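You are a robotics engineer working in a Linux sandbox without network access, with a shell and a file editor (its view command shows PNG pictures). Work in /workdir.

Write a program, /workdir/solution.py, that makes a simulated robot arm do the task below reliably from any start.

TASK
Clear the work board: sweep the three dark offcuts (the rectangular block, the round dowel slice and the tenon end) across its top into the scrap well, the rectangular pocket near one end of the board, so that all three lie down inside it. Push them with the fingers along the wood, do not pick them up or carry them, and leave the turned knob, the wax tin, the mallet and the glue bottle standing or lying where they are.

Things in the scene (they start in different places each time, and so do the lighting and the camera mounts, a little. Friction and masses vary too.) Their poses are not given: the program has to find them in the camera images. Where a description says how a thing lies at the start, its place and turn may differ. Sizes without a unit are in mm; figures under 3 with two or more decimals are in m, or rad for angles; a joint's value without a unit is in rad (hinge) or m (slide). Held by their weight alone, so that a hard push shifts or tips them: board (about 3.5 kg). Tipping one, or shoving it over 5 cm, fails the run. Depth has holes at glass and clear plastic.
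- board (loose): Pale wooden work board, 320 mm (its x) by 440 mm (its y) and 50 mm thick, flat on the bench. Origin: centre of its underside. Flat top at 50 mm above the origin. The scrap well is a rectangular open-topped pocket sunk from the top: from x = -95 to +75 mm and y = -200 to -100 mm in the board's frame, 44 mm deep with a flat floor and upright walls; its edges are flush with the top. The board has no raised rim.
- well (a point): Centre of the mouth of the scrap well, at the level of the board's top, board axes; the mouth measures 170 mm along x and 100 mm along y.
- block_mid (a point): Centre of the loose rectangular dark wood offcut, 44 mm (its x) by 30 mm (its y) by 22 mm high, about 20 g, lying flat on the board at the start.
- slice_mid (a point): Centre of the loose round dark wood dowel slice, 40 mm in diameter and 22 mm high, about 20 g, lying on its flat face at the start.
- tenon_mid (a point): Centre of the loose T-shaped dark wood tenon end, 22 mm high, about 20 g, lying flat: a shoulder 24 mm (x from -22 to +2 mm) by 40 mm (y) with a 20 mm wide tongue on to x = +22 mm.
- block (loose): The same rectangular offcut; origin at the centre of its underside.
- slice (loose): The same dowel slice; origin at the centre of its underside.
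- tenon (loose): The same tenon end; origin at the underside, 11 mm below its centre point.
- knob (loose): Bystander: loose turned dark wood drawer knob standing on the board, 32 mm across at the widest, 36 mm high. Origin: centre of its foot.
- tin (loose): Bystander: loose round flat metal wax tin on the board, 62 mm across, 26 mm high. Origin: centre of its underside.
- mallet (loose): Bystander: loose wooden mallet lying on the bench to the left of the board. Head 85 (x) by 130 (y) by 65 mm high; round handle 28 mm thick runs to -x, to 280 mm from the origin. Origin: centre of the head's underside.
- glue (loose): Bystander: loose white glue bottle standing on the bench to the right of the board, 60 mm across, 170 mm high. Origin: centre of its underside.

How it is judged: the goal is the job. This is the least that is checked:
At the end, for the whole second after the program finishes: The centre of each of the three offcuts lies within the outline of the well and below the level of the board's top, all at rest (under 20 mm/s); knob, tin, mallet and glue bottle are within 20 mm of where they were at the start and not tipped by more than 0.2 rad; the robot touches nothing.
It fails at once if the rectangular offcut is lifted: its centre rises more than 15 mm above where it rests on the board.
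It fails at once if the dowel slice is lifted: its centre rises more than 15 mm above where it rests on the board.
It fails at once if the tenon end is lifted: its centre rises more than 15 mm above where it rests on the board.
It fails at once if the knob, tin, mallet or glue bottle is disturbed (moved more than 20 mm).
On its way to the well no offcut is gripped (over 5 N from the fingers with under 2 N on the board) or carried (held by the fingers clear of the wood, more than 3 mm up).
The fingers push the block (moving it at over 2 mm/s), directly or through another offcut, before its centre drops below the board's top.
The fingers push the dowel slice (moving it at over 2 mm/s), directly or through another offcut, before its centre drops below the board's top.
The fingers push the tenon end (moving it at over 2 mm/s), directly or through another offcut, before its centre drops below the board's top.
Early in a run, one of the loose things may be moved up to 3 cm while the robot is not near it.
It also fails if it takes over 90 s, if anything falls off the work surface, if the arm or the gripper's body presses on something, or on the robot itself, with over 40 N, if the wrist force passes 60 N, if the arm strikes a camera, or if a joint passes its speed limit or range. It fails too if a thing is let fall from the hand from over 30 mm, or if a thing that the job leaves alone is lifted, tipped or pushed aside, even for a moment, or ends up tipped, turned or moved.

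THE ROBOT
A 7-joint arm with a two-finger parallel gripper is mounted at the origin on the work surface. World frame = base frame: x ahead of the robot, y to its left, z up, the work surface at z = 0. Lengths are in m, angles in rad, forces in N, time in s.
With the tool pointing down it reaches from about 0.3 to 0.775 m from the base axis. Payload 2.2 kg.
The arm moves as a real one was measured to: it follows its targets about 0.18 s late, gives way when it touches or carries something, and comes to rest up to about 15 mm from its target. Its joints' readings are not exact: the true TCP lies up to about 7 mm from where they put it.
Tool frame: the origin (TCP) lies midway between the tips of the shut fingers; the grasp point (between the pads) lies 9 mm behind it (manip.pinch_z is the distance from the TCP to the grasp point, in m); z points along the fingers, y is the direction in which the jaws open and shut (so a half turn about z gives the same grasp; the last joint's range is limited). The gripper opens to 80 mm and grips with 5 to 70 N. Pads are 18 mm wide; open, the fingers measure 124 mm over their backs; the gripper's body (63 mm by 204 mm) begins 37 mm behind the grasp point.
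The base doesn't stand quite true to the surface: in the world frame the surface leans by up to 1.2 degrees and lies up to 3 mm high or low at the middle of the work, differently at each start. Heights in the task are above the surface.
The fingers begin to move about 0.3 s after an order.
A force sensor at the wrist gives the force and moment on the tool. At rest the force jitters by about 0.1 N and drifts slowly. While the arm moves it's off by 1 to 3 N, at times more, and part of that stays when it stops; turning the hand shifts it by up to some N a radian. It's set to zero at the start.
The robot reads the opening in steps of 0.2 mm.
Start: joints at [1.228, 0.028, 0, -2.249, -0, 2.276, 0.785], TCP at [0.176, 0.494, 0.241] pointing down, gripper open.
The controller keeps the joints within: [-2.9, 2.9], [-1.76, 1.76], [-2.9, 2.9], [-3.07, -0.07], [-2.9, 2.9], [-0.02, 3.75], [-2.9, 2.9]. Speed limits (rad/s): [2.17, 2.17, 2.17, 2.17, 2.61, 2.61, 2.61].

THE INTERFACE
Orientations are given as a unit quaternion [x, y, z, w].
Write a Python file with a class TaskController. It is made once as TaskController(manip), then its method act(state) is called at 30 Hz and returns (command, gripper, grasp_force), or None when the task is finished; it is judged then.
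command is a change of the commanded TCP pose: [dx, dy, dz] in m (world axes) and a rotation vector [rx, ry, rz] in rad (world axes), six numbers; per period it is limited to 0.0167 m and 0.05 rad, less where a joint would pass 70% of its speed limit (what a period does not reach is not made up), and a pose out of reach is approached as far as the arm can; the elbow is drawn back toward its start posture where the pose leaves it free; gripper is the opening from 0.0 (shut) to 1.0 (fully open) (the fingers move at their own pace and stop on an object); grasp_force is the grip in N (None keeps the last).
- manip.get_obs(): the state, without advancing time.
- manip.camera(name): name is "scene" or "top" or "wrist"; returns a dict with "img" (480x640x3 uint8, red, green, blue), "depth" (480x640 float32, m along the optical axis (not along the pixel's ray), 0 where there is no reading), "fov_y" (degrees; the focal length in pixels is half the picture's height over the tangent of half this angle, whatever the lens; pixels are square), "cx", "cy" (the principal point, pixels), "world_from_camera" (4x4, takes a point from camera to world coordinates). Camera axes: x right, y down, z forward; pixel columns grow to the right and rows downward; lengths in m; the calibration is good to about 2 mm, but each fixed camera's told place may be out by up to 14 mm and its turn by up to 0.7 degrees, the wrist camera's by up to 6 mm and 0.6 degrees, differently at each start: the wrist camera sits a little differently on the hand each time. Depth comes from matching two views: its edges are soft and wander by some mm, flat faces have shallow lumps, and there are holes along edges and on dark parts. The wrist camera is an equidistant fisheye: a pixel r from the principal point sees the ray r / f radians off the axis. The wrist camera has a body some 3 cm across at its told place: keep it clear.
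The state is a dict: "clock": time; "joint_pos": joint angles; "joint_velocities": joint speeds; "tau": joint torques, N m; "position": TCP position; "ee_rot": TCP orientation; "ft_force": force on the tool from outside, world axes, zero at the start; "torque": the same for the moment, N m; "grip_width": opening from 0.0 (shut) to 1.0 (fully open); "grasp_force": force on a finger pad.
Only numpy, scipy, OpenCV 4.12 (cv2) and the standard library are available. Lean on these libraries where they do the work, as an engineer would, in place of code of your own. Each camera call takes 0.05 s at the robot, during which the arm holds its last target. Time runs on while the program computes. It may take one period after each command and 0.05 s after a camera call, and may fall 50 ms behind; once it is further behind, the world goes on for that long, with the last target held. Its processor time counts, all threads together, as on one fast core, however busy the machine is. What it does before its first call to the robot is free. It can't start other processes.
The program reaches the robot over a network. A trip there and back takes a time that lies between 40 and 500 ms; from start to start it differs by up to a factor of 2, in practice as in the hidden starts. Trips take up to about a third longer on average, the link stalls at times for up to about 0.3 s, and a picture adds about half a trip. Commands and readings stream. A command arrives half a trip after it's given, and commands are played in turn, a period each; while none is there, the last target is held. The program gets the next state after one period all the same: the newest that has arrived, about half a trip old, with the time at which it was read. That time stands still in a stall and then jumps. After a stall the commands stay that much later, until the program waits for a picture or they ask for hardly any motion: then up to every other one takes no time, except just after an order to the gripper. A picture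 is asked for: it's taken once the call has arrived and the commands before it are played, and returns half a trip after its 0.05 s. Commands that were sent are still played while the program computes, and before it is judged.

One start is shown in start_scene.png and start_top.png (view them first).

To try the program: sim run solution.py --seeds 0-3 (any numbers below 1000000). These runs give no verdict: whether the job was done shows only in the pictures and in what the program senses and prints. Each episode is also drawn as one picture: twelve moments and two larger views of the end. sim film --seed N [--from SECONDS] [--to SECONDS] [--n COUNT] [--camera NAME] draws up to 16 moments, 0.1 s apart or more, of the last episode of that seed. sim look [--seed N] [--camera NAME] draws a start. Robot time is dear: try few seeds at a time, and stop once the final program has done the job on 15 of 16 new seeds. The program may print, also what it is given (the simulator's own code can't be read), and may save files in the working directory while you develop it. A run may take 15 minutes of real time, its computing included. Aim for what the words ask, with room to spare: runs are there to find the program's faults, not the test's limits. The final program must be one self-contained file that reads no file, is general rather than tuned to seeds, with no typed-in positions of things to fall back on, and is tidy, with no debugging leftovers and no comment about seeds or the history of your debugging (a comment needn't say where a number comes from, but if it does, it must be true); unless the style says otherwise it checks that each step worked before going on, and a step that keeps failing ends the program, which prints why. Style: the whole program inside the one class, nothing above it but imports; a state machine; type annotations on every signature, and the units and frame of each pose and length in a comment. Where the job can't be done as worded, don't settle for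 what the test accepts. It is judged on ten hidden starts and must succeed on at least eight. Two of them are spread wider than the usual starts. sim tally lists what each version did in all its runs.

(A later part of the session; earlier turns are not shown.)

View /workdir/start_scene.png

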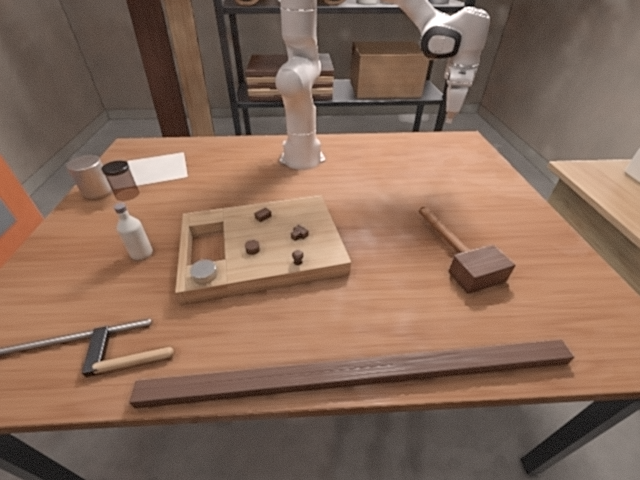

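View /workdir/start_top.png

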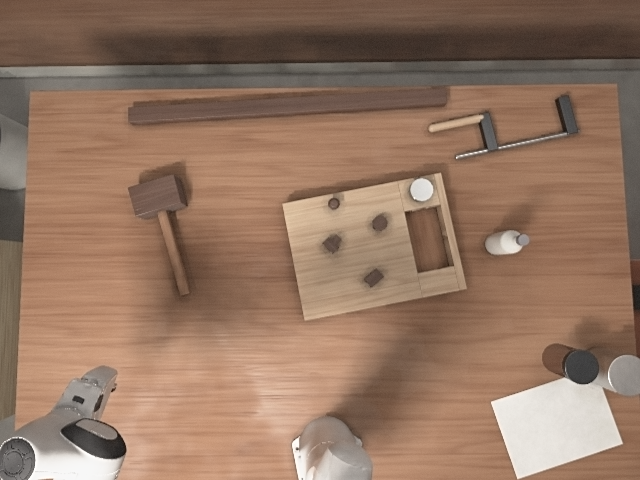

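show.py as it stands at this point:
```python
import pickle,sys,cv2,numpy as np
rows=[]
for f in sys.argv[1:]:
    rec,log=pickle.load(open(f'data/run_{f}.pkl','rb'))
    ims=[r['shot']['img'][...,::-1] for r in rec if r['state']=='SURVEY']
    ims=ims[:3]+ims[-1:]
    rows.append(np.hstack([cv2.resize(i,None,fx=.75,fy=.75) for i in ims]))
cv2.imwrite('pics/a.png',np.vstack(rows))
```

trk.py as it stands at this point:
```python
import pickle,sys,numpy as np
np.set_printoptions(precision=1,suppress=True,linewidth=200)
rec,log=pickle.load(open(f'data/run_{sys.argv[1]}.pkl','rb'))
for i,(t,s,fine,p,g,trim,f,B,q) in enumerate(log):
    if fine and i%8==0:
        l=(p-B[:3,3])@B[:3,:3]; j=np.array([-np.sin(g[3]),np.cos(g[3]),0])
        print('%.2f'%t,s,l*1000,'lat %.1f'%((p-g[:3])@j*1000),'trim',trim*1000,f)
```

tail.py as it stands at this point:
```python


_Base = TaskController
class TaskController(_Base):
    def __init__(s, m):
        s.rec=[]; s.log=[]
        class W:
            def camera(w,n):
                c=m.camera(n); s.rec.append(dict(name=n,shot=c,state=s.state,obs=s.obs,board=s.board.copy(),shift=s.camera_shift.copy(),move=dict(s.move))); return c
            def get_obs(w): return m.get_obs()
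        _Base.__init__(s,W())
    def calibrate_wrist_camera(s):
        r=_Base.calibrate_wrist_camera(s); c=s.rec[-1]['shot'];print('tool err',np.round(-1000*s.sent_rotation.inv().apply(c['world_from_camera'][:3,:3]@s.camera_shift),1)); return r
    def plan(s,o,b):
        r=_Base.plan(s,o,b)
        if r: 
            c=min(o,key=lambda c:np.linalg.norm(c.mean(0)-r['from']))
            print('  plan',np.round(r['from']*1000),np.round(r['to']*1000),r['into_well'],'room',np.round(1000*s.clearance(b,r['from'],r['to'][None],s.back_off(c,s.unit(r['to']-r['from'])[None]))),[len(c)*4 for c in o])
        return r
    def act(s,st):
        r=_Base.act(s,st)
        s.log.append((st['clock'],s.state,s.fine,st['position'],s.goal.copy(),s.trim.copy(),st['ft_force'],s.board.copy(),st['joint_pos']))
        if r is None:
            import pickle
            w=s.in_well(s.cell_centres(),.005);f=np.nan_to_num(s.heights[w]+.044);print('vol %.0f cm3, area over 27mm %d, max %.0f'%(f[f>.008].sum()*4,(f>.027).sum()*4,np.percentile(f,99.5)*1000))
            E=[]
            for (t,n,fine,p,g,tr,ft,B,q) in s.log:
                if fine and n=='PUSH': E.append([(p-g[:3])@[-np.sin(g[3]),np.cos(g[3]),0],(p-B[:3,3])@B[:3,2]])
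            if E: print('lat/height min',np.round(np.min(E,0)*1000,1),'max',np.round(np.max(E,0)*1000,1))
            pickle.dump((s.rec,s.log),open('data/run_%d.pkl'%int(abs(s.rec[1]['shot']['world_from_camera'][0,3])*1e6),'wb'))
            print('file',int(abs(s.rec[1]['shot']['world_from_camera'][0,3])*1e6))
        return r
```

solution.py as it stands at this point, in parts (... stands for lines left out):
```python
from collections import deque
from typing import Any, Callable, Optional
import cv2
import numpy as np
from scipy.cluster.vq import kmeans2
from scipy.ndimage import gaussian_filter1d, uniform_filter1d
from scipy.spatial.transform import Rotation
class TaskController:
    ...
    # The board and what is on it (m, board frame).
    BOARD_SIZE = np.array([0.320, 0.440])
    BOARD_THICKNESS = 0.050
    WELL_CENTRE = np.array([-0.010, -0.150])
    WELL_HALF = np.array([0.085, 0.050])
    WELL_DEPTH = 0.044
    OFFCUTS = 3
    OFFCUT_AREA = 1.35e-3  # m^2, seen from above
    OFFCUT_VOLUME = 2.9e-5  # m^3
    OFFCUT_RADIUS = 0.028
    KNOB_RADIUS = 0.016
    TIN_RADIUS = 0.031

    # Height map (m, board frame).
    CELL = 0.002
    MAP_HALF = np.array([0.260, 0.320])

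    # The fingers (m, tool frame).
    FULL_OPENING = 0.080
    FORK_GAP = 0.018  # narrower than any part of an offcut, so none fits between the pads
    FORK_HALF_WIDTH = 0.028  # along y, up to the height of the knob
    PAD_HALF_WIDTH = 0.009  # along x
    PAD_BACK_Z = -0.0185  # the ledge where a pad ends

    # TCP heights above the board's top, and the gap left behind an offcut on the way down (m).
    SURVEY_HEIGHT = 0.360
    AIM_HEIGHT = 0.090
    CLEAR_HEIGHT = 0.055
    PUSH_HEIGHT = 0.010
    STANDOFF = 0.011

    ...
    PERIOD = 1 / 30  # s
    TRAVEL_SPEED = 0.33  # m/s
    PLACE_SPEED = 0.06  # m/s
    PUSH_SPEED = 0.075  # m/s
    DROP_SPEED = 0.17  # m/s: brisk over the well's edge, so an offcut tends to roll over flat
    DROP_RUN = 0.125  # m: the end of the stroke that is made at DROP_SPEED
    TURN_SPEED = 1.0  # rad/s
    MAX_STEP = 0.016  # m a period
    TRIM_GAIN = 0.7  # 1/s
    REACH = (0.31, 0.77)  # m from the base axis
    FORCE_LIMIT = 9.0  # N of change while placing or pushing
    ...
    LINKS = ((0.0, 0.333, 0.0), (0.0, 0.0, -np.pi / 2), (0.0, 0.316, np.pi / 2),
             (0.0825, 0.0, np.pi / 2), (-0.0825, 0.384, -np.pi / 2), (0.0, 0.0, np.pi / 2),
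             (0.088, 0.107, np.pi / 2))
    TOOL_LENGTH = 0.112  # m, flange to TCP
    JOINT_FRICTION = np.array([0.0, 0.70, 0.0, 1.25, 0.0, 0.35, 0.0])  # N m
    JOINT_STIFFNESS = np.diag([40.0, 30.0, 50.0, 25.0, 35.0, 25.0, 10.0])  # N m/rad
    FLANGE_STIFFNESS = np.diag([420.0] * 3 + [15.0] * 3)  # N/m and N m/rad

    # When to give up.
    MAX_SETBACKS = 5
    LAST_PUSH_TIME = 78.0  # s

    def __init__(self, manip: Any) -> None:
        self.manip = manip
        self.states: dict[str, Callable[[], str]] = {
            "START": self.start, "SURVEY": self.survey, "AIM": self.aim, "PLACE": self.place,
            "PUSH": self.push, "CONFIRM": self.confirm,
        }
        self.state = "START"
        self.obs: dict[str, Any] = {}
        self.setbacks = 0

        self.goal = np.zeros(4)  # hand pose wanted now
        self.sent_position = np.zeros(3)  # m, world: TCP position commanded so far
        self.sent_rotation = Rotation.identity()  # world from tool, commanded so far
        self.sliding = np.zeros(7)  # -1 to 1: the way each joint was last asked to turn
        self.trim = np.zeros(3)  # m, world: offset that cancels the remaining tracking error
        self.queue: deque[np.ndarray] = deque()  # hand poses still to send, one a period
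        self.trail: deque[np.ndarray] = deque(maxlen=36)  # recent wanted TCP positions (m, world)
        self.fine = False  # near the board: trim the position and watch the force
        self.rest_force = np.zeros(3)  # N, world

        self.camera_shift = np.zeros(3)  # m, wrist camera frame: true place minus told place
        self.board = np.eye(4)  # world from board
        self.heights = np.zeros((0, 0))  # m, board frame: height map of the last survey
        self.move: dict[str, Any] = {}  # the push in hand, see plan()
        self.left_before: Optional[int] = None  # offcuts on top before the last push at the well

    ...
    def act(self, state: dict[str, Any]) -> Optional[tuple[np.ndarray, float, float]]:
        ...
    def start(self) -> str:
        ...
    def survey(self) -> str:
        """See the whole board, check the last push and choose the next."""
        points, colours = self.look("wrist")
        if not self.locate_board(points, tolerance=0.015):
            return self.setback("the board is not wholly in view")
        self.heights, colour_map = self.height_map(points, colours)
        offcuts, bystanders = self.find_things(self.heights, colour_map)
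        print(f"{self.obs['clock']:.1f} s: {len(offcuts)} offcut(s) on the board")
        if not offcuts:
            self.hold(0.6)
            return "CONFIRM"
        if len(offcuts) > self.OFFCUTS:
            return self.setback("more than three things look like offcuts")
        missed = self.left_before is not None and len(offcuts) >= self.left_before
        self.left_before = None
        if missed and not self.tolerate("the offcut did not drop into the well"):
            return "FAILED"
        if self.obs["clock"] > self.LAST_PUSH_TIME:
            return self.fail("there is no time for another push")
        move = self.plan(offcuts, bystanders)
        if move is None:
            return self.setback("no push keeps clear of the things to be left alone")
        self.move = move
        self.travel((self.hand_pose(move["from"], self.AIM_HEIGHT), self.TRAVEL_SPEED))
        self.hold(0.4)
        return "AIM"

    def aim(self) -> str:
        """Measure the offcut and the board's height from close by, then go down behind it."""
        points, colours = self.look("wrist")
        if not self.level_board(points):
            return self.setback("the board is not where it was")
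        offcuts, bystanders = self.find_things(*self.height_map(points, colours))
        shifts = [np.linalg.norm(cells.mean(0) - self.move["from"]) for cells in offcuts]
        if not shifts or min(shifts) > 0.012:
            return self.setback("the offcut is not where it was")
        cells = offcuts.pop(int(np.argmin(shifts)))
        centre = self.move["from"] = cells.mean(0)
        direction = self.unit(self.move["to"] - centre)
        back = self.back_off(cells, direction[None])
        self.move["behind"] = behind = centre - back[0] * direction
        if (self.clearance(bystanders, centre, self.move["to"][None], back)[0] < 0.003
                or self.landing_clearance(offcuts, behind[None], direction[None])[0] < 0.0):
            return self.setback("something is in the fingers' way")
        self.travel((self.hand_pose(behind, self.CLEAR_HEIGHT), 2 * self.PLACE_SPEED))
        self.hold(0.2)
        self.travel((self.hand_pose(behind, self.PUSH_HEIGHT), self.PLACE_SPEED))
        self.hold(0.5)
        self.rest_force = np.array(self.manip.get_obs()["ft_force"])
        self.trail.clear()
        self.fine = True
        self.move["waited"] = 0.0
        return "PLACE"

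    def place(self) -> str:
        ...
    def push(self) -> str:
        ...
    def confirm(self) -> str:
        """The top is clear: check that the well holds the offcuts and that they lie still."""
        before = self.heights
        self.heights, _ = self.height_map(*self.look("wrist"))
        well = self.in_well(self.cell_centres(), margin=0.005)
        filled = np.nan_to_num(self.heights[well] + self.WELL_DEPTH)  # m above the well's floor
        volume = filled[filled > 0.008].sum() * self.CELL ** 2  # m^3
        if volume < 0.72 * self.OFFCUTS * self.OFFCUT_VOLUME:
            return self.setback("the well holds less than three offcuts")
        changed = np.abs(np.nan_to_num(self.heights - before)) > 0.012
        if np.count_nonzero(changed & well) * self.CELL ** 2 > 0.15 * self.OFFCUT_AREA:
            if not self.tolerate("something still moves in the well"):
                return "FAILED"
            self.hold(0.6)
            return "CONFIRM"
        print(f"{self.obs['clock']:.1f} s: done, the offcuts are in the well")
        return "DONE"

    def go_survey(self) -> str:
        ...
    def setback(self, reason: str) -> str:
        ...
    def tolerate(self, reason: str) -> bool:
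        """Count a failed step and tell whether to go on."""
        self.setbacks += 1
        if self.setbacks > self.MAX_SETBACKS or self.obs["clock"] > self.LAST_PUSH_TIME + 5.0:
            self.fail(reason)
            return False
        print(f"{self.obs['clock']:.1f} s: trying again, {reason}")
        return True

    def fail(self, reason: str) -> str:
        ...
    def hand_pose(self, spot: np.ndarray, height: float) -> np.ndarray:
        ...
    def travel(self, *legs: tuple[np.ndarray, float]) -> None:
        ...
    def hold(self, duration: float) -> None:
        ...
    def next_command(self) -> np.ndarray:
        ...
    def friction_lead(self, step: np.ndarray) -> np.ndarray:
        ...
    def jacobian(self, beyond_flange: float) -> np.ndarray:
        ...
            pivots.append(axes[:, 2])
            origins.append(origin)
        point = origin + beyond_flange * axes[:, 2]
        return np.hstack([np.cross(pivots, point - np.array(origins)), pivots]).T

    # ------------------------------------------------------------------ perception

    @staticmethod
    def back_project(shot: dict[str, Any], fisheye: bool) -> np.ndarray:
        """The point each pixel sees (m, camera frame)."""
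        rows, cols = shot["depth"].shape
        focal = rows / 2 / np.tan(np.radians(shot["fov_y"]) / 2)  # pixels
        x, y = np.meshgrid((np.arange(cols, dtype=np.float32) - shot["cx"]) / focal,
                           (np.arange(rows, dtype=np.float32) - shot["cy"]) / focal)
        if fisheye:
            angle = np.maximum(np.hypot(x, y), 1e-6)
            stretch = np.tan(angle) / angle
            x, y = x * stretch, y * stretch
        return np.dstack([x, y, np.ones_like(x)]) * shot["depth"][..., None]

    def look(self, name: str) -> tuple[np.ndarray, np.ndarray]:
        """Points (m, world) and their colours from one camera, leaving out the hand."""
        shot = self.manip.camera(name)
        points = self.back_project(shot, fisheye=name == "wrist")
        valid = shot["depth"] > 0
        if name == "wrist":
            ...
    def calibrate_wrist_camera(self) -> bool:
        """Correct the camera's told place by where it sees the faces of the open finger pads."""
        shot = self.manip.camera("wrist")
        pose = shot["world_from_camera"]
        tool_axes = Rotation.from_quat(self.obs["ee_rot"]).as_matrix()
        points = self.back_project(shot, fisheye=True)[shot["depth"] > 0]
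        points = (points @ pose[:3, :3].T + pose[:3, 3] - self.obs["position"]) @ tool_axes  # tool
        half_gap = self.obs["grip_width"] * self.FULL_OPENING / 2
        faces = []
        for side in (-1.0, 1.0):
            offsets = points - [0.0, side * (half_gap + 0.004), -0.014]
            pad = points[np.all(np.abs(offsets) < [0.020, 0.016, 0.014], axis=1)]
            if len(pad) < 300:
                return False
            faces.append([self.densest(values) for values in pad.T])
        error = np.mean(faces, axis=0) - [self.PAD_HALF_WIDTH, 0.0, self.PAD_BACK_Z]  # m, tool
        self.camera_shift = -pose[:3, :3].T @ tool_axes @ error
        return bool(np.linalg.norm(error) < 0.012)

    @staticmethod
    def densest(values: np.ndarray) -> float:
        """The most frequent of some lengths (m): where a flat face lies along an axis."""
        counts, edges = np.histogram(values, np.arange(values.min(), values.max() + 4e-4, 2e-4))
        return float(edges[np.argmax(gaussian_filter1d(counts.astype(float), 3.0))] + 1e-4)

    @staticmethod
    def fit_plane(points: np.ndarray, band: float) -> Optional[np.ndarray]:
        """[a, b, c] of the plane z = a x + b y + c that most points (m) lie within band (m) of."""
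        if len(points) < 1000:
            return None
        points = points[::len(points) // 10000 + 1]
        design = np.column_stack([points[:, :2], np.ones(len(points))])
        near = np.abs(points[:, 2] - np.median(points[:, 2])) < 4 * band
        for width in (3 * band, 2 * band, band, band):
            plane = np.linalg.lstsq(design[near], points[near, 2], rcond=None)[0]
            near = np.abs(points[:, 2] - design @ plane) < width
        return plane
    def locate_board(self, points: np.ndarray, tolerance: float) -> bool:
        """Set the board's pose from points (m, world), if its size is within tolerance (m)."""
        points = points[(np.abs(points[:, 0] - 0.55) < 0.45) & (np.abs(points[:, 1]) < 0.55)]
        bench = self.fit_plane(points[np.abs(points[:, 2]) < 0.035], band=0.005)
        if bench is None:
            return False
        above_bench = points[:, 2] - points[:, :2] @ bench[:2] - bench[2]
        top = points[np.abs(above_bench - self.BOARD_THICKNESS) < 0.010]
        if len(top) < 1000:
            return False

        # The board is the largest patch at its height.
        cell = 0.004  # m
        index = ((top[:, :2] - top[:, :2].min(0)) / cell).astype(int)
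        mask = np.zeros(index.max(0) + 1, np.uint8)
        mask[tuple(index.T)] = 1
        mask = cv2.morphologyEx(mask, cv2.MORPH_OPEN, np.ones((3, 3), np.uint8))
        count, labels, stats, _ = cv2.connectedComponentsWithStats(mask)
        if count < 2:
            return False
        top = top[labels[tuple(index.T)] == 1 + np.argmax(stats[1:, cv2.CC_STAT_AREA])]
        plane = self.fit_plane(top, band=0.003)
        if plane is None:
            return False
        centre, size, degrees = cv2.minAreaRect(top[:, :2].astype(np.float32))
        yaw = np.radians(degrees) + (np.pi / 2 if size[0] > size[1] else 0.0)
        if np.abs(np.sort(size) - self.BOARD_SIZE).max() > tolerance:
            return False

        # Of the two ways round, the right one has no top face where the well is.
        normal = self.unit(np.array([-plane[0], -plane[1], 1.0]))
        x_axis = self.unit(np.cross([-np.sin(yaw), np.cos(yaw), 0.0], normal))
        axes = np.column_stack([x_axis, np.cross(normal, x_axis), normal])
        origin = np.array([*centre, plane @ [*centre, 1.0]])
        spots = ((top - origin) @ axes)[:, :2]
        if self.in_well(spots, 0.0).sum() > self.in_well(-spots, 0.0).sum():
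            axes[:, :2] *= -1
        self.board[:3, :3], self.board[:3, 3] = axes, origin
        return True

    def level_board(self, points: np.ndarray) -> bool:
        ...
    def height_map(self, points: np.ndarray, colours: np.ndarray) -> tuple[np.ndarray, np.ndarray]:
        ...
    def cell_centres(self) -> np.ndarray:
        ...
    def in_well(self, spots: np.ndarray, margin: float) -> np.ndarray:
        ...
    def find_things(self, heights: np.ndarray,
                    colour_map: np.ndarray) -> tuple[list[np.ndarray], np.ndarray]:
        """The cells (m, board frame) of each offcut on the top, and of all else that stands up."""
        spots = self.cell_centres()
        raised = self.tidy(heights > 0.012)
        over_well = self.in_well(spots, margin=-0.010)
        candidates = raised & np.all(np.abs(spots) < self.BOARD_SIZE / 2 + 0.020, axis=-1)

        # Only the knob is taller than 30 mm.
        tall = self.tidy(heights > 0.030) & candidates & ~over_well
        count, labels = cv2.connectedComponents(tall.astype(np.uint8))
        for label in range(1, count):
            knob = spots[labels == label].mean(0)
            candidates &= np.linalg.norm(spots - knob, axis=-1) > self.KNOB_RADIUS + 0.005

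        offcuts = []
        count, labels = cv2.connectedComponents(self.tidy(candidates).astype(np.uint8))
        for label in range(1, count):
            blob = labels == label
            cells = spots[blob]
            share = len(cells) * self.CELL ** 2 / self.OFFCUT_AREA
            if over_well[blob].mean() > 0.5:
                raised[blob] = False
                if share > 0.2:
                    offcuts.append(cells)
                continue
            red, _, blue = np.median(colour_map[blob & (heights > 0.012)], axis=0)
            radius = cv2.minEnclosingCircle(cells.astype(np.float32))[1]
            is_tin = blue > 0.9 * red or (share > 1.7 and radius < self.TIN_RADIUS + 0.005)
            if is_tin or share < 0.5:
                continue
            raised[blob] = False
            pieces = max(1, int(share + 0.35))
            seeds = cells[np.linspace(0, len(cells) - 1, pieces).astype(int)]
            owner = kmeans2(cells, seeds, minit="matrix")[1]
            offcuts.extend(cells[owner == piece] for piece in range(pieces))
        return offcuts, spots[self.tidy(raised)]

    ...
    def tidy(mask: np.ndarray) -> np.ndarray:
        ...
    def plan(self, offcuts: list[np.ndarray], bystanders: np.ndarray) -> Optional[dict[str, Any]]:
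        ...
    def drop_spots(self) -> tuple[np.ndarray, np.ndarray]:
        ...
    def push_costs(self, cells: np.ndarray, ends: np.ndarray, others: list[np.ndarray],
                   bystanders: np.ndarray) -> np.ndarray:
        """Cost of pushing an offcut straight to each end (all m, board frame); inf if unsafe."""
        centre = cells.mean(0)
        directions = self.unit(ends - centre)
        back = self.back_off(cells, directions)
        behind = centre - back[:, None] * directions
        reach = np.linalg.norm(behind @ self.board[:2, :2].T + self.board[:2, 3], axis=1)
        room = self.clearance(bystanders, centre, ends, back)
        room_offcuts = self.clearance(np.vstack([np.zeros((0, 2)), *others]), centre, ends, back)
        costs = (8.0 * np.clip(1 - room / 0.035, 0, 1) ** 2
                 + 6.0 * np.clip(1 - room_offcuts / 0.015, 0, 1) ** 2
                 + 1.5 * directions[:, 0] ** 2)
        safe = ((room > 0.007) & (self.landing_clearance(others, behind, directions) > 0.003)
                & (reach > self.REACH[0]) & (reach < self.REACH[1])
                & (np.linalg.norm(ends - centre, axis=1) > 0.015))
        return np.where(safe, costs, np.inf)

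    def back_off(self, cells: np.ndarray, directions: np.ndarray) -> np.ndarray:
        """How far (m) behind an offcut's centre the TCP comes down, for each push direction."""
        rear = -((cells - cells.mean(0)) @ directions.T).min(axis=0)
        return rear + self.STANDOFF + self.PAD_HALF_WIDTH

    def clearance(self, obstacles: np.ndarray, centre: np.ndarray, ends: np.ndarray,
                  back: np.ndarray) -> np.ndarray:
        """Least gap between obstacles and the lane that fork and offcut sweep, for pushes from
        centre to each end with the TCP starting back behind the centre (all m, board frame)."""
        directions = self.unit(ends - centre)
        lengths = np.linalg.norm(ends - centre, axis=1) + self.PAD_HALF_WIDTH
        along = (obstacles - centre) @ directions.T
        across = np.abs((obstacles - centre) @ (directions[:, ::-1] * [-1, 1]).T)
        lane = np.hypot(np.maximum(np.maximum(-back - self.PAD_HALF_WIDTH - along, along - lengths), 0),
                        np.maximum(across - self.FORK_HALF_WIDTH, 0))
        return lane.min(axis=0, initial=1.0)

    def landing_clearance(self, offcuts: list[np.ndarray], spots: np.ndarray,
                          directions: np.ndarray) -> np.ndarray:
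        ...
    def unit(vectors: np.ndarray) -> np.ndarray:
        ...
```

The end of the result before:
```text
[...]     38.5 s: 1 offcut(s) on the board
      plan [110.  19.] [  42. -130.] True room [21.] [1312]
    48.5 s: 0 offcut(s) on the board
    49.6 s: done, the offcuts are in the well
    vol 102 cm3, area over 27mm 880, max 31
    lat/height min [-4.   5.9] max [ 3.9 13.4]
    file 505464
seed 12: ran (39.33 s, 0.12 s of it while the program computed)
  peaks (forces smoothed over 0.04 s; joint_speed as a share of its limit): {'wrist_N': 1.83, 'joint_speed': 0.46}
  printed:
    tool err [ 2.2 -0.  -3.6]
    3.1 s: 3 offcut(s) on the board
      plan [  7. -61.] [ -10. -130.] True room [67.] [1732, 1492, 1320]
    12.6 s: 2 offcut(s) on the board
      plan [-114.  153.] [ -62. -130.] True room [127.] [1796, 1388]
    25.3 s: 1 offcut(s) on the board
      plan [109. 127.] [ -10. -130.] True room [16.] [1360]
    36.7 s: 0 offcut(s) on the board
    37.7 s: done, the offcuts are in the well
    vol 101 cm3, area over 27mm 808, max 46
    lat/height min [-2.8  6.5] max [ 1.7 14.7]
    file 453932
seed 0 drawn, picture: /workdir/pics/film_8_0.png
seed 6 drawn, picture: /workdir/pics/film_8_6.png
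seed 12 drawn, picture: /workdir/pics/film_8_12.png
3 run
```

```bash
cd /workdir; python3 show.py 478166 505464 453932; python3 trk.py 453932
```

View /workdir/pics/a.png

```text
6.03 PLACE [  7.7 -60.7  87.5] lat -0.7 trim [-0.   0.1  0.3] [-0.5  0.3  0.2]
6.29 PLACE [  7.7 -60.3  87.4] lat -2.6 trim [-0.   0.4  0.8] [-0.7  0.   0.2]
6.54 PLACE [  8.9 -50.1  86. ] lat -3.2 trim [-0.1  0.5  0.8] [-0.9 -0.3  0.2]
6.83 PLACE [  9.3 -24.2  68.4] lat 0.2 trim [-0.2  0.1  0.4] [-0.8  0.4 -0.2]
7.03 PLACE [ 10.4 -13.3  57.6] lat 0.7 trim [-0.  -0.1  0.3] [-0.1  0.6 -0.2]
7.37 PLACE [ 12.4 -10.8  55.2] lat -0.4 trim [-0.1 -0.   0.3] [-0.9 -0.1  0.4]
7.63 PLACE [ 12.5 -10.9  50.7] lat -0.2 trim [-0.2  0.   0.3] [-0.5 -0.4  1.1]
7.89 PLACE [ 11.3 -11.   35.4] lat 0.9 trim [-0.3  0.2  0.3] [-0.2 -0.2  0.1]
8.17 PLACE [ 10.8 -11.   18.9] lat 1.0 trim [-0.1  0.3  0.3] [-0.3  0.4 -0.2]
8.42 PLACE [ 11.2 -10.8  10.6] lat 0.3 trim [-0.   0.3  0.3] [-0.4  0.  -0. ]
8.70 PUSH [ 12.3 -10.4  10.6] lat -0.8 trim [-0.1  0.4  0.3] [-0.4  0.3  0.2]
8.96 PUSH [ 12.5 -10.5  10.6] lat -0.9 trim [-0.2  0.4  0.3] [-0.7  0.3  0. ]
9.23 PUSH [ 11.4 -20.1   9.3] lat -1.6 trim [-0.5  0.5  0.3] [-0.3  0.1  0.2]
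9.48 PUSH [  6.9 -48.4   7. ] lat -2.2 trim [-0.9  0.4  0.7] [0.1 1.  0.6]
9.76 PUSH [ -1.  -93.5   7.4] lat -2.5 trim [-1.3  0.5  1.2] [ 0.2 -0.4 -0.1]
15.66 PLACE [-113.8  154.9   84.5] lat -0.6 trim [-0.  -0.1  0.2] [-0.4 -0.   0.4]
15.93 PLACE [-114.   155.3   84.5] lat -1.6 trim [-0.2 -0.   0.4] [-0.5 -0.4  0.2]
16.19 PLACE [-116.7  164.    82.1] lat -1.8 trim [-0.2 -0.   0.3] [-0.1 -0.7  0.7]
16.47 PLACE [-122.5  184.3   68.4] lat -0.7 trim [-0.2 -0.3  0.1] [ 0.1 -0.4 -0. ]
16.73 PLACE [-126.8  200.    56.1] lat 0.2 trim [-0.1 -0.4  0.1] [ 0.5 -0.2 -0.1]
17.00 PLACE [-126.3  202.3   54.6] lat -0.5 trim [-0.2 -0.3  0.1] [-0.4 -0.4  0.1]
17.27 PLACE [-125.9  202.4   49.5] lat -0.6 trim [-0.4 -0.2  0.1] [-0.3 -0.6 -0.1]
17.53 PLACE [-127.1  201.8   33.7] lat 0.6 trim [-0.5 -0.1  0. ] [-0.5 -0.2  0.4]
17.80 PLACE [-127.6  201.7   17.9] lat 0.8 trim [-0.4  0.   0. ] [-0.6 -0.4  0.1]
18.07 PLACE [-127.2  202.2    9.9] lat 0.1 trim [-0.3  0.1  0. ] [-0.5 -0.3 -0. ]
18.33 PUSH [-126.4  202.7    9.9] lat -0.8 trim [-0.4  0.2  0.1] [-0.4 -0.1  0.2]
18.59 PUSH [-126.1  202.3    9.9] lat -1.0 trim [-0.6  0.2  0.1] [-0.5 -0.1  0.4]
18.86 PUSH [-124.2  193.9    8. ] lat -1.2 trim [-0.8  0.1  0.2] [-0.3  0.4  0.1]
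19.13 PUSH [-120.9  175.6    6.5] lat -1.0 trim [-1.   0.1  0.8] [-0.4  0.3  0.5]
19.40 PUSH [-116.6  154.9    7.1] lat -1.3 trim [-1.2  0.1  1.4] [ 0.2 -0.2  0.5]
19.67 PUSH [-112.9  135.2    7.8] lat -1.1 trim [-1.4  0.1  1.9] [-0.1 -0.3  0.4]
19.93 PUSH [-109.2  115.3    8.4] lat -0.9 trim [-1.6  0.   2.2] [-0.3 -0.3  0.2]
20.19 PUSH [-105.6   96.     8.8] lat -0.7 trim [-1.8  0.   2.5] [0.1 0.1 0.6]
20.45 PUSH [-102.    76.8    9.2] lat -0.6 trim [-1.9 -0.1  2.6] [-0.2 -0.4  0.4]
20.73 PUSH [-98.   56.1   9.5] lat -0.4 trim [-2.  -0.1  2.8] [ 0.2 -0.6  0.3]
20.98 PUSH [-94.4  37.7   9.6] lat -0.4 trim [-2.1 -0.1  2.8] [-0.1 -0.   0.4]
21.26 PUSH [-90.9  17.4   9.7] lat 0.0 trim [-2.1 -0.1  2.9] [-0.5 -0.   0.5]
21.50 PUSH [-88.6  -1.7   9.7] lat 1.4 trim [-2.  0.  3.] [ 0.1  0.2 -0.3]
21.79 PUSH [-80.  -40.2  12.6] lat 0.5 trim [-1.8  0.3  2.8] [-1.  -0.4  0.8]
22.07 PUSH [-71.4 -85.2  14.7] lat 0.7 trim [-1.7  0.1  2. ] [ 0.1 -0.3 -0.1]
27.95 PLACE [110.6 129.3  88.7] lat -2.3 trim [-0.2 -0.1  0.1] [-0.8  0.7 -0. ]
28.23 PLACE [110.3 131.8  87.8] lat -4.1 trim [-0.4 -0.1  0. ] [-0.7  0.   0.6]
28.49 PLACE [112.2 151.4  75.2] lat -0.0 trim [-0.3 -0.5 -0.3] [-0.9  0.5  0.4]
28.76 PLACE [116.7 170.1  57.4] lat 2.7 trim [ 0.1 -1.  -0.4] [-0.3  1.1 -0. ]
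29.02 PLACE [120.8 171.   54.4] lat -0.5 trim [ 0.4 -1.  -0.3] [-0.4  0.7  0.5]
29.08 PLACE [121.4 170.5  54.6] lat -0.7 trim [ 0.2 -0.8 -0.1] [-0.5  0.7  0.4]
29.53 PLACE [121.3 169.9  45.2] lat -0.6 trim [ 0.1 -0.3 -0.1] [-0.6  0.8  0.4]
29.81 PLACE [121.1 169.7  34.9] lat -0.7 trim [ 0.   0.2 -0.1] [-0.7  0.3  0.4]
30.07 PLACE [120.4 170.1  18.7] lat -0.5 trim [ 0.1  0.6 -0.1] [-0.4  0.4 -0.2]
30.35 PUSH [120.7 170.9   9.9] lat -0.8 trim [ 0.1  1.  -0.1] [-0.7  0.2 -0.3]
30.62 PUSH [121.6 171.9  10.6] lat -1.2 trim [-0.   1.1 -0.2] [-0.8  0.3  0.1]
30.88 PUSH [121.6 171.9  10.6] lat -1.2 trim [-0.2  1.2 -0.2] [-0.7  0.7 -0.1]
31.16 PUSH [118.9 163.3   7.5] lat -2.2 trim [-0.6  1.3 -0.1] [ 0.1  0.8 -0.1]
31.41 PUSH [112.3 147.4   6.6] lat -2.4 trim [-0.9  1.5  0.5] [-0.9  0.4  0.8]
31.69 PUSH [103.9 127.1   7.1] lat -2.8 trim [-1.3  1.8  1.1] [-0.6  0.2  0.3]
31.94 PUSH [ 96.  110.    7.5] lat -2.3 trim [-1.7  2.1  1.6] [-0.4 -0.2 -0.1]
32.22 PUSH [87.2 91.3  8.2] lat -1.6 trim [-1.9  2.4  2. ] [-0.8 -0.1  0.5]
32.48 PUSH [78.7 73.2  8.7] lat -1.0 trim [-2.   2.7  2.3] [-0.3 -0.1 -0.4]
32.75 PUSH [70.4 55.1  9.1] lat -0.5 trim [-2.1  2.9  2.5] [-1.   1.  -0.4]
33.02 PUSH [61.9 36.4  9.4] lat -0.1 trim [-2.1  3.   2.6] [-1.   0.5  0.4]
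33.29 PUSH [53.8 18.2  9.6] lat 0.2 trim [-2.   3.1  2.7] [-0.4  0.7  0.1]
33.56 PUSH [45.7 -0.1  9.7] lat 0.3 trim [-1.9  3.2  2.8] [-0.2  0.7 -0.3]
33.83 PUSH [ 34.8 -26.7   9.4] lat -0.2 trim [-1.8  3.2  2.9] [-0.   0.8  0.6]
34.09 PUSH [ 18.4 -68.1   9.1] lat -1.6 trim [-1.9  3.5  3. ] [ 0.7  0.8 -0.1]
```

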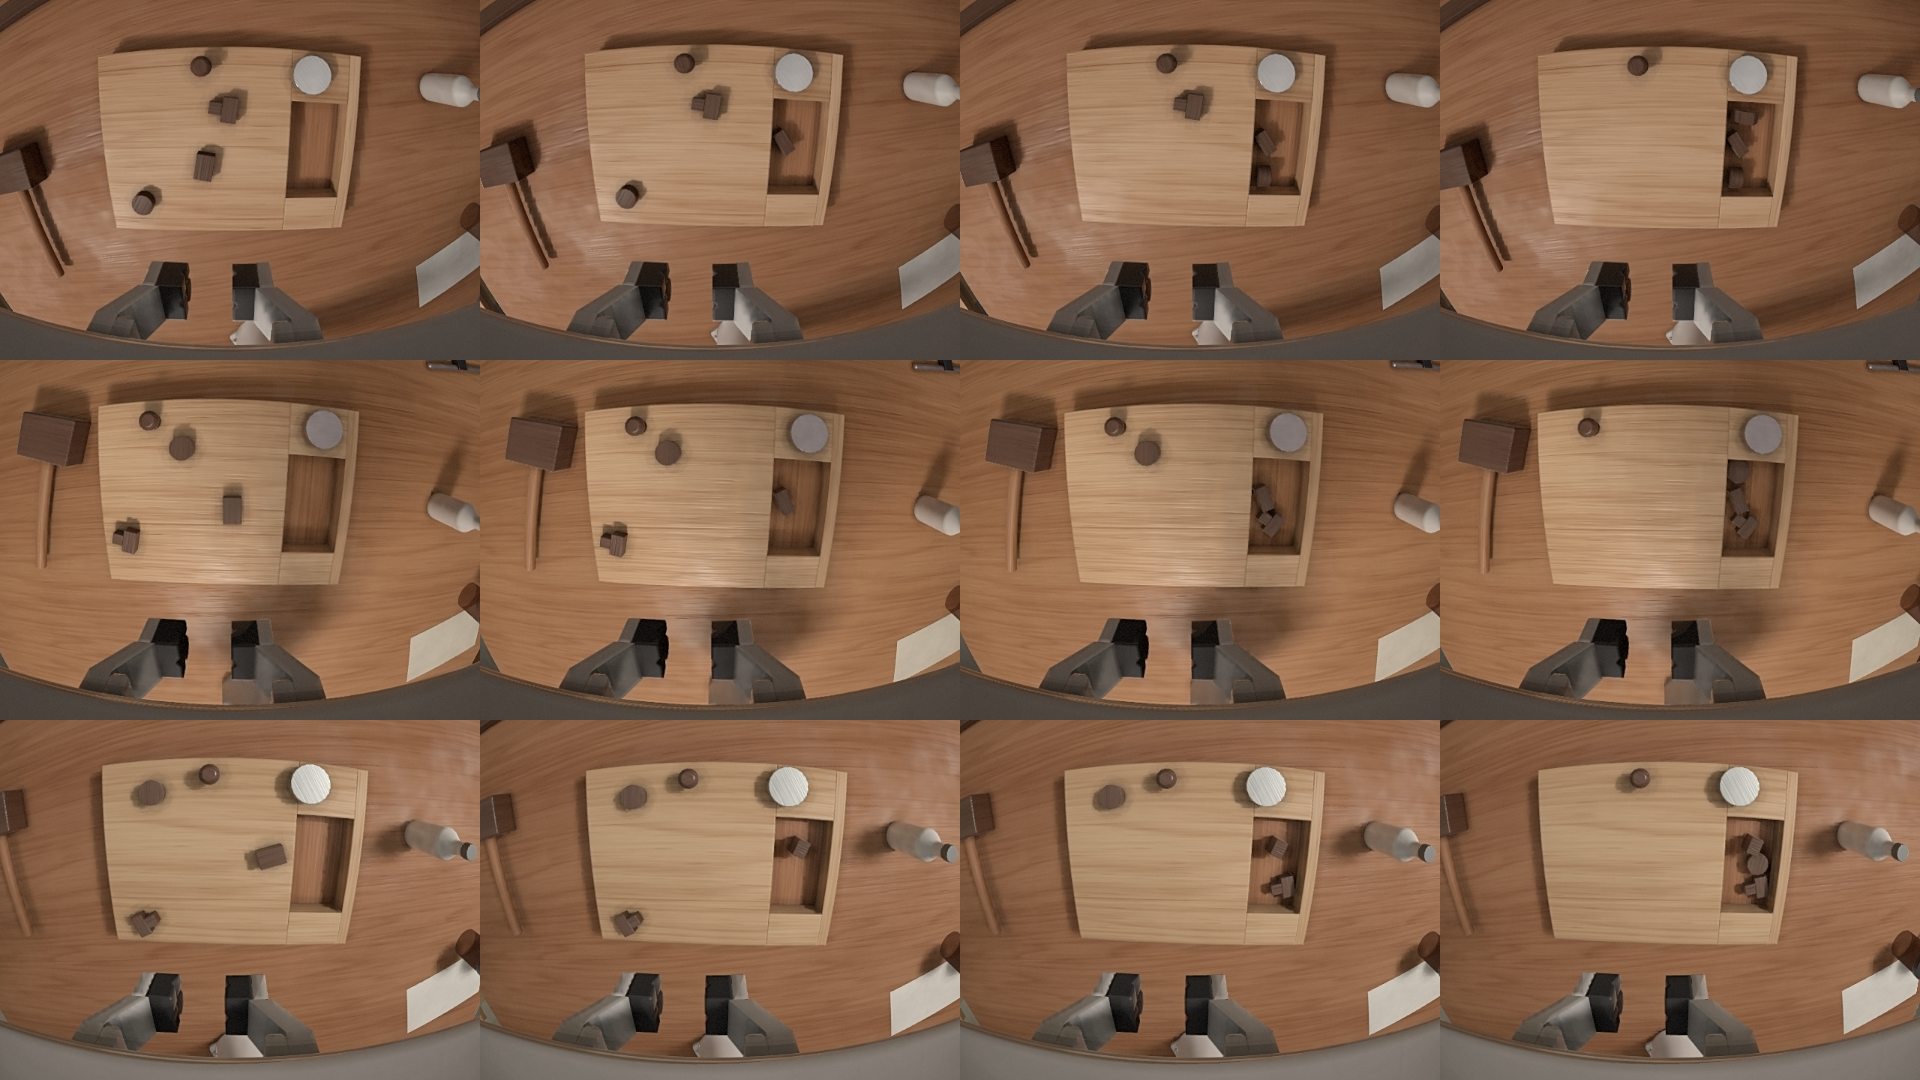

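```bash
cd /workdir; cat > touch_tail.py <<'E'


_Base = TaskController
class TaskController(_Base):
    t=0
    def place(s):
        s.fine=False; s.t+=1
        h=(s.obs['position']-s.board[:3,3])@s.board[:3,2]; f=s.obs['ft_force'][2]-s.rest_force[2]
        if s.t%3==0 or f>1: print('%.1f mm %.1f N'%(h*1000,f),end='; ')
        if f>3.5 or s.t>90: return 'DONE'
        s.queue.extend([s.goal-[0,0,.0002*k,0] for k in (1,2,3)]); return 'PLACE'
E
cat solution.py touch_tail.py > touch.py; sim run touch.py --seeds 1,12 | grep -v drawn
cat > col.py <<'E'
import pickle,glob,numpy as np,cv2
from solution import TaskController as T
class M:
    def camera(s,n): return s.c
for f in sorted(glob.glob('data/run*')):
    rec,log=pickle.load(open(f,'rb'));m=M();t=T(m)
    for r in [r for r in rec if r['state'] in('SURVEY','AIM')][:2]:
        m.c=r['shot'];t.camera_shift=r['shift'];t.board=r['board'];P,C=t.look('wrist')
        if r['state']=='SURVEY': t.locate_board(P,.015)
        h,cm=t.height_map(P,C);n,l=cv2.connectedComponents(t.tidy(h>.012).astype('u1'));b=np.median(cm[abs(h)<.003],0);o=[]
        for k in range(1,n):
            c=np.median(cm[(l==k)&(h>.012)],0);o.append('%d/h%.0f/%.2f/%.2f'%((l==k).sum()*4,np.nanmedian(h[l==k])*1000,c[2]/c[0],c[1]/b[1]))
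        print(r['state'],'%.2f'%(b[2]/b[0]),*o)
E
python3 col.py
```

```text
seed 1: ran (13.9 s, 0.08 s of it while the program computed)
  peaks (forces smoothed over 0.04 s; joint_speed as a share of its limit): {'wrist_N': 6.0, 'joint_speed': 0.37}
  printed:
    3.3 s: 3 offcut(s) on the board
    9.9 mm 0.1 N; 10.2 mm 0.2 N; 9.4 mm 0.3 N; 7.2 mm 0.4 N; 5.2 mm -0.1 N; 3.3 mm -0.1 N; 1.5 mm -0.3 N; -0.0 mm 2.6 N; -0.0 mm 2.7 N; -0.0 mm 2.6 N; -0.0 mm 2.6 N; -0.0 mm 2.7 N; -0.0 mm 2.8 N; -0.1 mm 3.2 N; -0.1 mm 3.7 N; 
seed 12: ran (12.81 s, 0.05 s of it while the program computed)
  peaks (forces smoothed over 0.04 s; joint_speed as a share of its limit): {'wrist_N': 5.03, 'joint_speed': 0.46}
  printed:
    3.1 s: 3 offcut(s) on the board
    10.6 mm 0.2 N; 10.5 mm 0.5 N; 8.9 mm 0.8 N; 6.9 mm 0.5 N; 5.0 mm 0.3 N; 3.2 mm 0.2 N; 1.4 mm 0.3 N; -0.1 mm 2.9 N; -0.1 mm 3.1 N; -0.1 mm 3.2 N; -0.1 mm 3.2 N; -0.1 mm 3.4 N; -0.2 mm 3.5 N; 
2 run
SURVEY 0.62 1732/h22/0.63/0.52 1492/h22/0.64/0.55 1320/h22/0.66/0.55 3308/h26/0.94/1.44 876/h34/0.62/0.51
AIM 0.61 1660/h21/0.66/0.59 3816/h24/0.95/1.73
SURVEY 0.59 1492/h22/0.57/0.46 1640/h22/0.61/0.49 1392/h22/0.61/0.50 3340/h26/0.89/0.78 940/h34/0.56/0.47
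AIM 0.57 1752/h23/0.56/0.44 768/h25/0.64/0.48 516/h25/0.57/0.42 4112/h26/0.87/0.67 336/h34/0.50/0.39
SURVEY 0.61 1512/h22/0.69/0.61 1536/h22/0.73/0.65 1492/h22/0.63/0.56 3328/h26/0.91/0.90 880/h34/0.58/0.50
AIM 0.59 1592/h24/0.62/0.48 1704/h24/0.61/0.51 2028/h24/0.57/0.38 1112/h35/0.56/0.40
SURVEY 0.61 1412/h22/0.67/0.61 1488/h22/0.61/0.52 1460/h22/0.62/0.50 3248/h26/0.93/1.17 996/h34/0.54/0.43
AIM 0.58 1052/h22/0.64/0.53 1688/h22/0.55/0.47 1944/h21/0.55/0.44 1196/h31/0.54/0.42
SURVEY 0.61 1748/h22/0.63/0.58 1432/h22/0.65/0.55 1384/h22/0.60/0.50 4256/h15/0.57/0.46 3328/h26/0.90/0.83 992/h33/0.54/0.46
AIM 0.59 1756/h24/0.60/0.53 1656/h24/0.56/0.47 908/h27/0.85/0.59
```

```bash
cd /workdir; python3 - <<'E'
s=open('solution.py').read()
def rep(a,b):
    global s
    assert s.count(a)==1,a
    s=s.replace(a,b)
def between(a,b,new):
    global s
    i=s.index(a);j=s.index(b,i);s=s[:i]+new+s[j:]
rep("OFFCUT_AREA = 1.35e-3  # m^2, seen from above","OFFCUT_AREA = 1.5e-3  # m^2, as the depth camera's soft edges show it from above")
rep("    TIN_RADIUS = 0.031\n","")
between("    # The fingers (m, tool frame).","    # TCP heights",'''    # The hand (m, tool frame).
    FULL_OPENING = 0.080
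    FORK_GAP = 0.018  # narrower than any part of an offcut, so none fits between the pads
    FORK_HALF = (0.009, 0.028)  # half size along x and y, up to the height of the knob
    BODY_HALF = (0.032, 0.102)  # half size of the gripper's body
    PAD_BACK_Z = -0.0185  # the ledge where a pad ends

''')
rep("LAST_PUSH_TIME = 78.0  # s","LAST_PUSH_TIME = 75.0  # s\n    LAST_RETRY_TIME = 83.0  # s")
rep("self.LAST_PUSH_TIME + 5.0","self.LAST_RETRY_TIME")
rep("[self.PAD_HALF_WIDTH, 0.0, self.PAD_BACK_Z]","[self.FORK_HALF[0], 0.0, self.PAD_BACK_Z]")
between('''        back = self.back_off(cells, direction[None])''','''            return self.setback("something is in''','''        self.move["behind"] = behind = centre - self.back_off(cells, direction[None]) * direction
        run = np.linalg.norm(self.move["to"] - behind)
        lane = (behind[None], direction[None])
        if (self.clearance([bystanders], *lane, run, self.FORK_HALF)[0] < 0.003
                or self.clearance(offcuts, *lane, 0.0, self.FORK_HALF)[0] <= 0.0):
''')
rep("volume < 0.72 * self.OFFCUTS * self.OFFCUT_VOLUME","volume < (self.OFFCUTS - 0.35) * self.OFFCUT_VOLUME")
between("        top = points[np.abs(above_bench","        count, labels, stats",'''        high = above_bench > self.BOARD_THICKNESS - 0.010
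        points, level = points[high], above_bench[high] < self.BOARD_THICKNESS + 0.010
        if np.count_nonzero(level) < 1000:
            return False

        # The board is the largest patch at its height with nothing taller on it.
        cell = 0.004  # m
        index = ((points[:, :2] - points[:, :2].min(0)) / cell).astype(int)
        mask = np.zeros(index.max(0) + 1, np.uint8)
        mask[tuple(index[level].T)] = 1
        mask[tuple(index[~level].T)] = 0
        mask = cv2.morphologyEx(mask, cv2.MORPH_OPEN, np.ones((3, 3), np.uint8))
''')
rep("top = top[labels[","top = points[labels[")
between("        raised = self.tidy(heights > 0.012)","        # Only the knob",'''        on_board = np.all(np.abs(spots) < self.BOARD_SIZE / 2, axis=-1)
        over_well = self.in_well(spots, margin=-0.010)
        raised = self.tidy(heights > np.where(on_board, 0.012, 0.005))
        # Beyond the edge, only an overhanging offcut counts: the mallet's head is lower than that.
        by_board = np.all(np.abs(spots) < self.BOARD_SIZE / 2 + 0.020, axis=-1)
        candidates = raised & (on_board | by_board & (heights > 0.019))

''')
between("            if over_well[blob].mean() > 0.5:","            pieces = max",'''            if over_well[blob].mean() > 0.5:
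                is_offcut = share > 0.2  # it lies on another one and sticks out of the well
            else:
                is_offcut = (share > 0.45 and on_board[blob].mean() > 0.5
                             and not self.is_tin(cells, heights[blob], colour_map[blob]))
            if not is_offcut:
                continue
            raised &= cv2.dilate(blob.astype(np.uint8), np.ones((5, 5), np.uint8)) == 0
''')
rep("max(1, int(share + 0.35))","max(1, round(share))")
rep('''        return offcuts, spots[self.tidy(raised)]
''','''        return offcuts, spots[self.tidy(raised) & ~self.in_well(spots, margin=0.0)]

    def is_tin(self, cells: np.ndarray, heights: np.ndarray, colours: np.ndarray) -> bool:
        """Whether a blob (m, board frame) is a wide disc, or grey and taller than an offcut."""
        area = len(cells) * self.CELL ** 2  # m^2
        radius = cv2.minEnclosingCircle(cells.astype(np.float32))[1]  # m
        red, _, blue = np.median(colours, axis=0)
        wide_disc = area > 1.6 * self.OFFCUT_AREA and area > 0.78 * np.pi * radius ** 2
        return bool(wide_disc or (blue > 0.8 * red and np.nanmedian(heights) > 0.0235))
''')
between("        back = self.back_off(cells, directions)\n        behind","    def back_off",'''        behind = centre - self.back_off(cells, directions)[:, None] * directions
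        lanes = (behind, directions)
        runs = np.linalg.norm(ends - behind, axis=1)
        reach = np.linalg.norm(behind @ self.board[:2, :2].T + self.board[:2, 3], axis=1)
        room = self.clearance([bystanders], *lanes, runs, self.FORK_HALF)
        room_offcuts = self.clearance(others, *lanes, runs, self.FORK_HALF)
        costs = (8.0 * np.clip(1 - room / 0.035, 0, 1) ** 2
                 + 6.0 * np.clip(1 - room_offcuts / 0.015, 0, 1) ** 2
                 + 1.5 * directions[:, 0] ** 2)
        safe = ((room > 0.007)
                & (self.clearance(others, *lanes, 0.0, self.FORK_HALF) > 0.003)
                & (self.clearance([self.tall], *lanes, runs, self.BODY_HALF) > 0.020)
                & (reach > self.REACH[0]) & (reach < self.REACH[1])
                & (np.linalg.norm(ends - centre, axis=1) > 0.015))
        return np.where(safe, costs, np.inf)

''')
rep("self.STANDOFF + self.PAD_HALF_WIDTH","self.STANDOFF + self.FORK_HALF[0]")
between("    def clearance(","    @staticmethod\n    def unit",'''    @staticmethod
    def clearance(things: list[np.ndarray], starts: np.ndarray, directions: np.ndarray,
                  runs: np.ndarray | float, half: tuple[float, float]) -> np.ndarray:
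        """Least gap between the things' cells and a rectangle of that half size, swept from each
        start along its direction for its run (all m, board frame)."""
        offsets = np.vstack([np.zeros((0, 2)), *things])[:, None] - starts
        along = np.sum(offsets * directions, axis=-1)
        across = np.sum(offsets * directions[:, ::-1] * [-1, 1], axis=-1)
        gaps = np.hypot(np.maximum(np.abs(along - runs / 2) - runs / 2 - half[0], 0.0),
                        np.maximum(np.abs(across) - half[1], 0.0))
        return gaps.min(axis=0, initial=1.0)

''')
rep('''        self.move: dict''','''        self.tall = np.zeros((0, 2))  # m, board frame: cells high enough to meet the gripper's body
        self.move: dict''')
rep('''        offcuts, bystanders = self.find_things(self.heights, colour_map)
''','''        self.tall = self.cell_centres()[self.heights > 0.045]
        offcuts, bystanders = self.find_things(self.heights, colour_map)
''')
open('solution.py','w').write(s)
t=open('tail.py').read()
t=t.replace("s.clearance(b,r['from'],r['to'][None],s.back_off(c,s.unit(r['to']-r['from'])[None]))","s.clearance([b],bh,d,np.linalg.norm(r['to']-bh),s.FORK_HALF)")
t=t.replace("            print('  plan'","            d=s.unit(r['to']-r['from'])[None];bh=r['from']-s.back_off(c,d)*d\n            print('  plan'")
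open('tail.py','w').write(t)
E
cat > replay.py <<'E'
import pickle,glob,numpy as np,cv2,sys,time
from solution import TaskController as T
np.set_printoptions(precision=0,suppress=True,linewidth=200)
class M:
    def camera(s,n): return s.c
for f in sys.argv[1:] or sorted(glob.glob('data/run*')):
    rec,log=pickle.load(open(f,'rb'));m=M();t=T(m);print(f)
    m.c=rec[1]['shot'];print(' top',t.locate_board(t.look('top')[0],.04),t.locate_board(t.look('top')[0],.015),t.board[:3,3]*1000)
    for r in [r for r in rec if r['state'] in('SURVEY',)]:
        m.c=r['shot'];t.camera_shift=r['shift'];t.board=r['board'];P,C=t.look('wrist')
        ok=[tol for tol in (3,5,7,10,15) if t.locate_board(P,tol/1000)]
        t.heights,cm=t.height_map(P,C);t.tall=t.cell_centres()[t.heights>.045];o,b=t.find_things(t.heights,cm)
        n,l=cv2.connectedComponents(t.tidy(t.heights>.012).astype('u1'));S=t.cell_centres()
        t0=time.time();p=t.plan(o,b)
        print(' ',ok[:1],len(o),len(b),len(t.tall),p and (p['to']*1000,p['into_well']),'%.2f'%(time.time()-t0),[S[l==k].mean(0)*1000 for k in range(1,n)])
E
python3 replay.py | sed 's/array//g'
cat > lay.py <<'E'
import numpy as np,time
from solution import TaskController as T
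rng=np.random.default_rng(0);t=T(None);S=t.cell_centres();t.board[:2,3]=.56,0
def shape(k,c,a):
    d=S-c;x=d@[np.cos(a),np.sin(a)];y=d@[-np.sin(a),np.cos(a)];e=.001
    return [(abs(x)<.022+e)&(abs(y)<.015+e),np.hypot(x,y)<.02+e,(abs(x+.01)<.012+e)&(abs(y)<.02+e)|(abs(x)<.022+e)&(abs(y)<.01+e)][k]
for dmin in (.065,.05):
  out=[];tm=0
  for it in range(200):
    kn=np.array([rng.uniform(.12,.142),rng.uniform(-.03,.15)]);P=[kn]
    while len(P)<4:
        c=rng.uniform([-.125,-.065],[.125,.18])
        if min(np.linalg.norm(c-p) for p in P)>dmin and np.linalg.norm(c-[.12,-.14])>.08:P.append(c)
    b=S[(np.linalg.norm(S-kn,axis=-1)<.0175)|(np.linalg.norm(S-[.12,-.14],axis=-1)<.0325)]
    o=[S[shape(k,P[k+1],rng.uniform(0,6.3))] for k in range(3)];t.heights=np.full(S.shape[:2],-.044);n=0;room=1;ro=1
    while o and n<7:
        t0=time.time();r=t.plan(o,b);tm=max(tm,time.time()-t0)
        if r is None: n=-1;break
        i=int(np.argmin([np.linalg.norm(c.mean(0)-r['from']) for c in o]));c=o.pop(i);d=t.unit(r['to']-r['from'])[None];bh=r['from']-t.back_off(c,d)*d
        room=min(room,t.clearance([b],bh,d,np.linalg.norm(r['to']-bh),t.FORK_HALF)[0]);ro=min(ro,t.clearance(o,bh,d,np.linalg.norm(r['to']-bh),t.FORK_HALF)[0]);n+=1
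        if r['into_well']: t.heights[np.linalg.norm(S-r['to'],axis=-1)<.022]=-.02
        else:o.append(c+r['to']-r['from'])
    out.append((n,room,ro))
    if n<0 or n>5: print(n,np.round(kn*1000),[np.round(c.mean(0)*1000) for c in o])
  out=np.array(out);print(dmin,np.unique(out[:,0],return_counts=True),np.percentile(out[:,1],[2,10,25,50])*1000,(out[:,2]<.003).mean(),tm)
E
python3 lay.py
```

```text
data/run_453932.pkl
 top True True [505. -15.  49.]
  [10] 3 1046 0 (([ -10., -130.]), True) 0.01 [([-115.,  153.]), ([  7., -61.]), ([107., 127.]), ([ 126., -115.]), ([134.,  38.])]
  [7] 2 1055 0 (([ -62., -130.]), True) 0.01 [([-114.,  153.]), ([108., 128.]), ([ 126., -115.]), ([133.,  38.])]
  [10] 1 1048 0 (([ -10., -130.]), True) 0.01 [([109., 127.]), ([ 126., -116.]), ([134.,  37.])]
  [10] 0 1044 0 None 0.00 [([ 125., -116.]), ([134.,  36.])]
data/run_464454.pkl
 top True True [647. -35.  60.]
  [10] 3 1069 0 (([ -62., -130.]), True) 0.01 [([-64., -16.]), ([-47., 105.]), ([ 54., 120.]), ([ 123., -117.]), ([132.,  57.])]
  [15] 2 1073 0 (([ -10., -130.]), True) 0.01 [([-47., 106.]), ([ 54., 120.]), ([ 124., -117.]), ([132.,  58.])]
  [15] 1 1071 0 (([ -23., -130.]), True) 0.01 [([ 53., 119.]), ([ 124., -118.]), ([132.,  57.])]
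  [10] 0 1078 0 None 0.00 [([ 124., -118.]), ([132.,  57.])]
data/run_470562.pkl
 top True True [576.  15.  42.]
  [10] 3 1050 0 (([ -10., -130.]), True) 0.01 [([-69.,  75.]), ([-15., 124.]), ([49., 22.]), ([ 123., -112.]), ([127.,  38.])]
  [10] 2 1044 0 (([ -62., -130.]), True) 0.01 [([-15., 125.]), ([48., 22.]), ([ 123., -113.]), ([126.,  38.])]
  [10] 1 1047 0 (([  29., -130.]), True) 0.01 [([48., 23.]), ([ 123., -112.]), ([126.,  38.])]
  [10] 0 1052 0 None 0.00 [([ 123., -112.]), ([126.,  39.])]
data/run_478166.pkl
 top True True [542.  -9.  52.]
  [10] 3 1061 0 (([ -10., -130.]), True) 0.03 [([-97., 151.]), ([-31.,  40.]), ([62.,  7.]), ([ 119., -127.]), ([129.,  43.])]
  [7] 2 1057 0 (([ -62., -130.]), True) 0.01 [([-99., 150.]), ([61.,  6.]), ([ 120., -128.]), ([129.,  42.])]
  [7] 1 1051 0 (([  42., -130.]), True) 0.01 [([61.,  6.]), ([ 120., -128.]), ([128.,  42.])]
  [7] 0 1050 0 None 0.00 [([ 119., -129.]), ([127.,  42.])]
data/run_505464.pkl
 top True True [497.  43.  58.]
  [10] 3 2192 0 (([ -10., -130.]), True) 0.06 [([-73., 172.]), ([-17., -11.]), ([81., 69.]), ([111., 294.]), ([ 121., -153.]), ([128., 122.])]
  [10] 2 2156 0 (([ -62., -130.]), True) 0.01 [([-75., 171.]), ([81., 70.]), ([107., 295.]), ([ 122., -152.]), ([125., 122.])]
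  [10] 1 2177 0 (([106.,  26.]), False) 0.03 [([81., 69.]), ([110., 295.]), ([ 122., -153.]), ([127., 121.])]
  [10] 1 2226 0 (([  42., -130.]), True) 0.01 [([110., 294.]), ([ 121., -154.]), ([110.,  19.]), ([127., 120.])]
  [10] 0 2237 0 None 0.00 [([109., 294.]), ([ 120., -154.]), ([126., 121.])]
-1 [134.   6.] [array([ 79., -35.])]
6 [126.  66.] []
0.065 (array([-1.,  3.,  4.,  5.,  6.]), array([  1, 164,  31,   3,   1])) [ 9.95795034 14.32885399 21.59503623 30.63202325] 0.005 0.0467221736907959
-1 [136.  91.] [array([102.,  49.])]
-1 [142. 105.] [array([103.,  73.])]
-1 [131.  70.] [array([81., 78.])]
-1 [125.  17.] [array([118., -33.])]
-1 [132. 135.] [array([98., 94.])]
6 [130. 136.] []
-1 [128.  29.] [array([84., 53.])]
-1 [142. 120.] [array([117., 163.])]
-1 [127.   6.] [array([ 86., -29.])]
6 [126. 119.] []
-1 [130. 144.] [array([103.,  94.])]
-1 [138.  86.] [array([105.,  37.])]
-1 [138.  54.] [array([108.,  95.])]
-1 [131.  98.] [array([111., 145.])]
0.05 (array([-1.,  3.,  4.,  5.,  6.]), array([ 12, 147,  35,   4,   2])) [ 8.15858561 12.68654889 18.96523193 29.5651257 ] 0.095 0.05325126647949219
```

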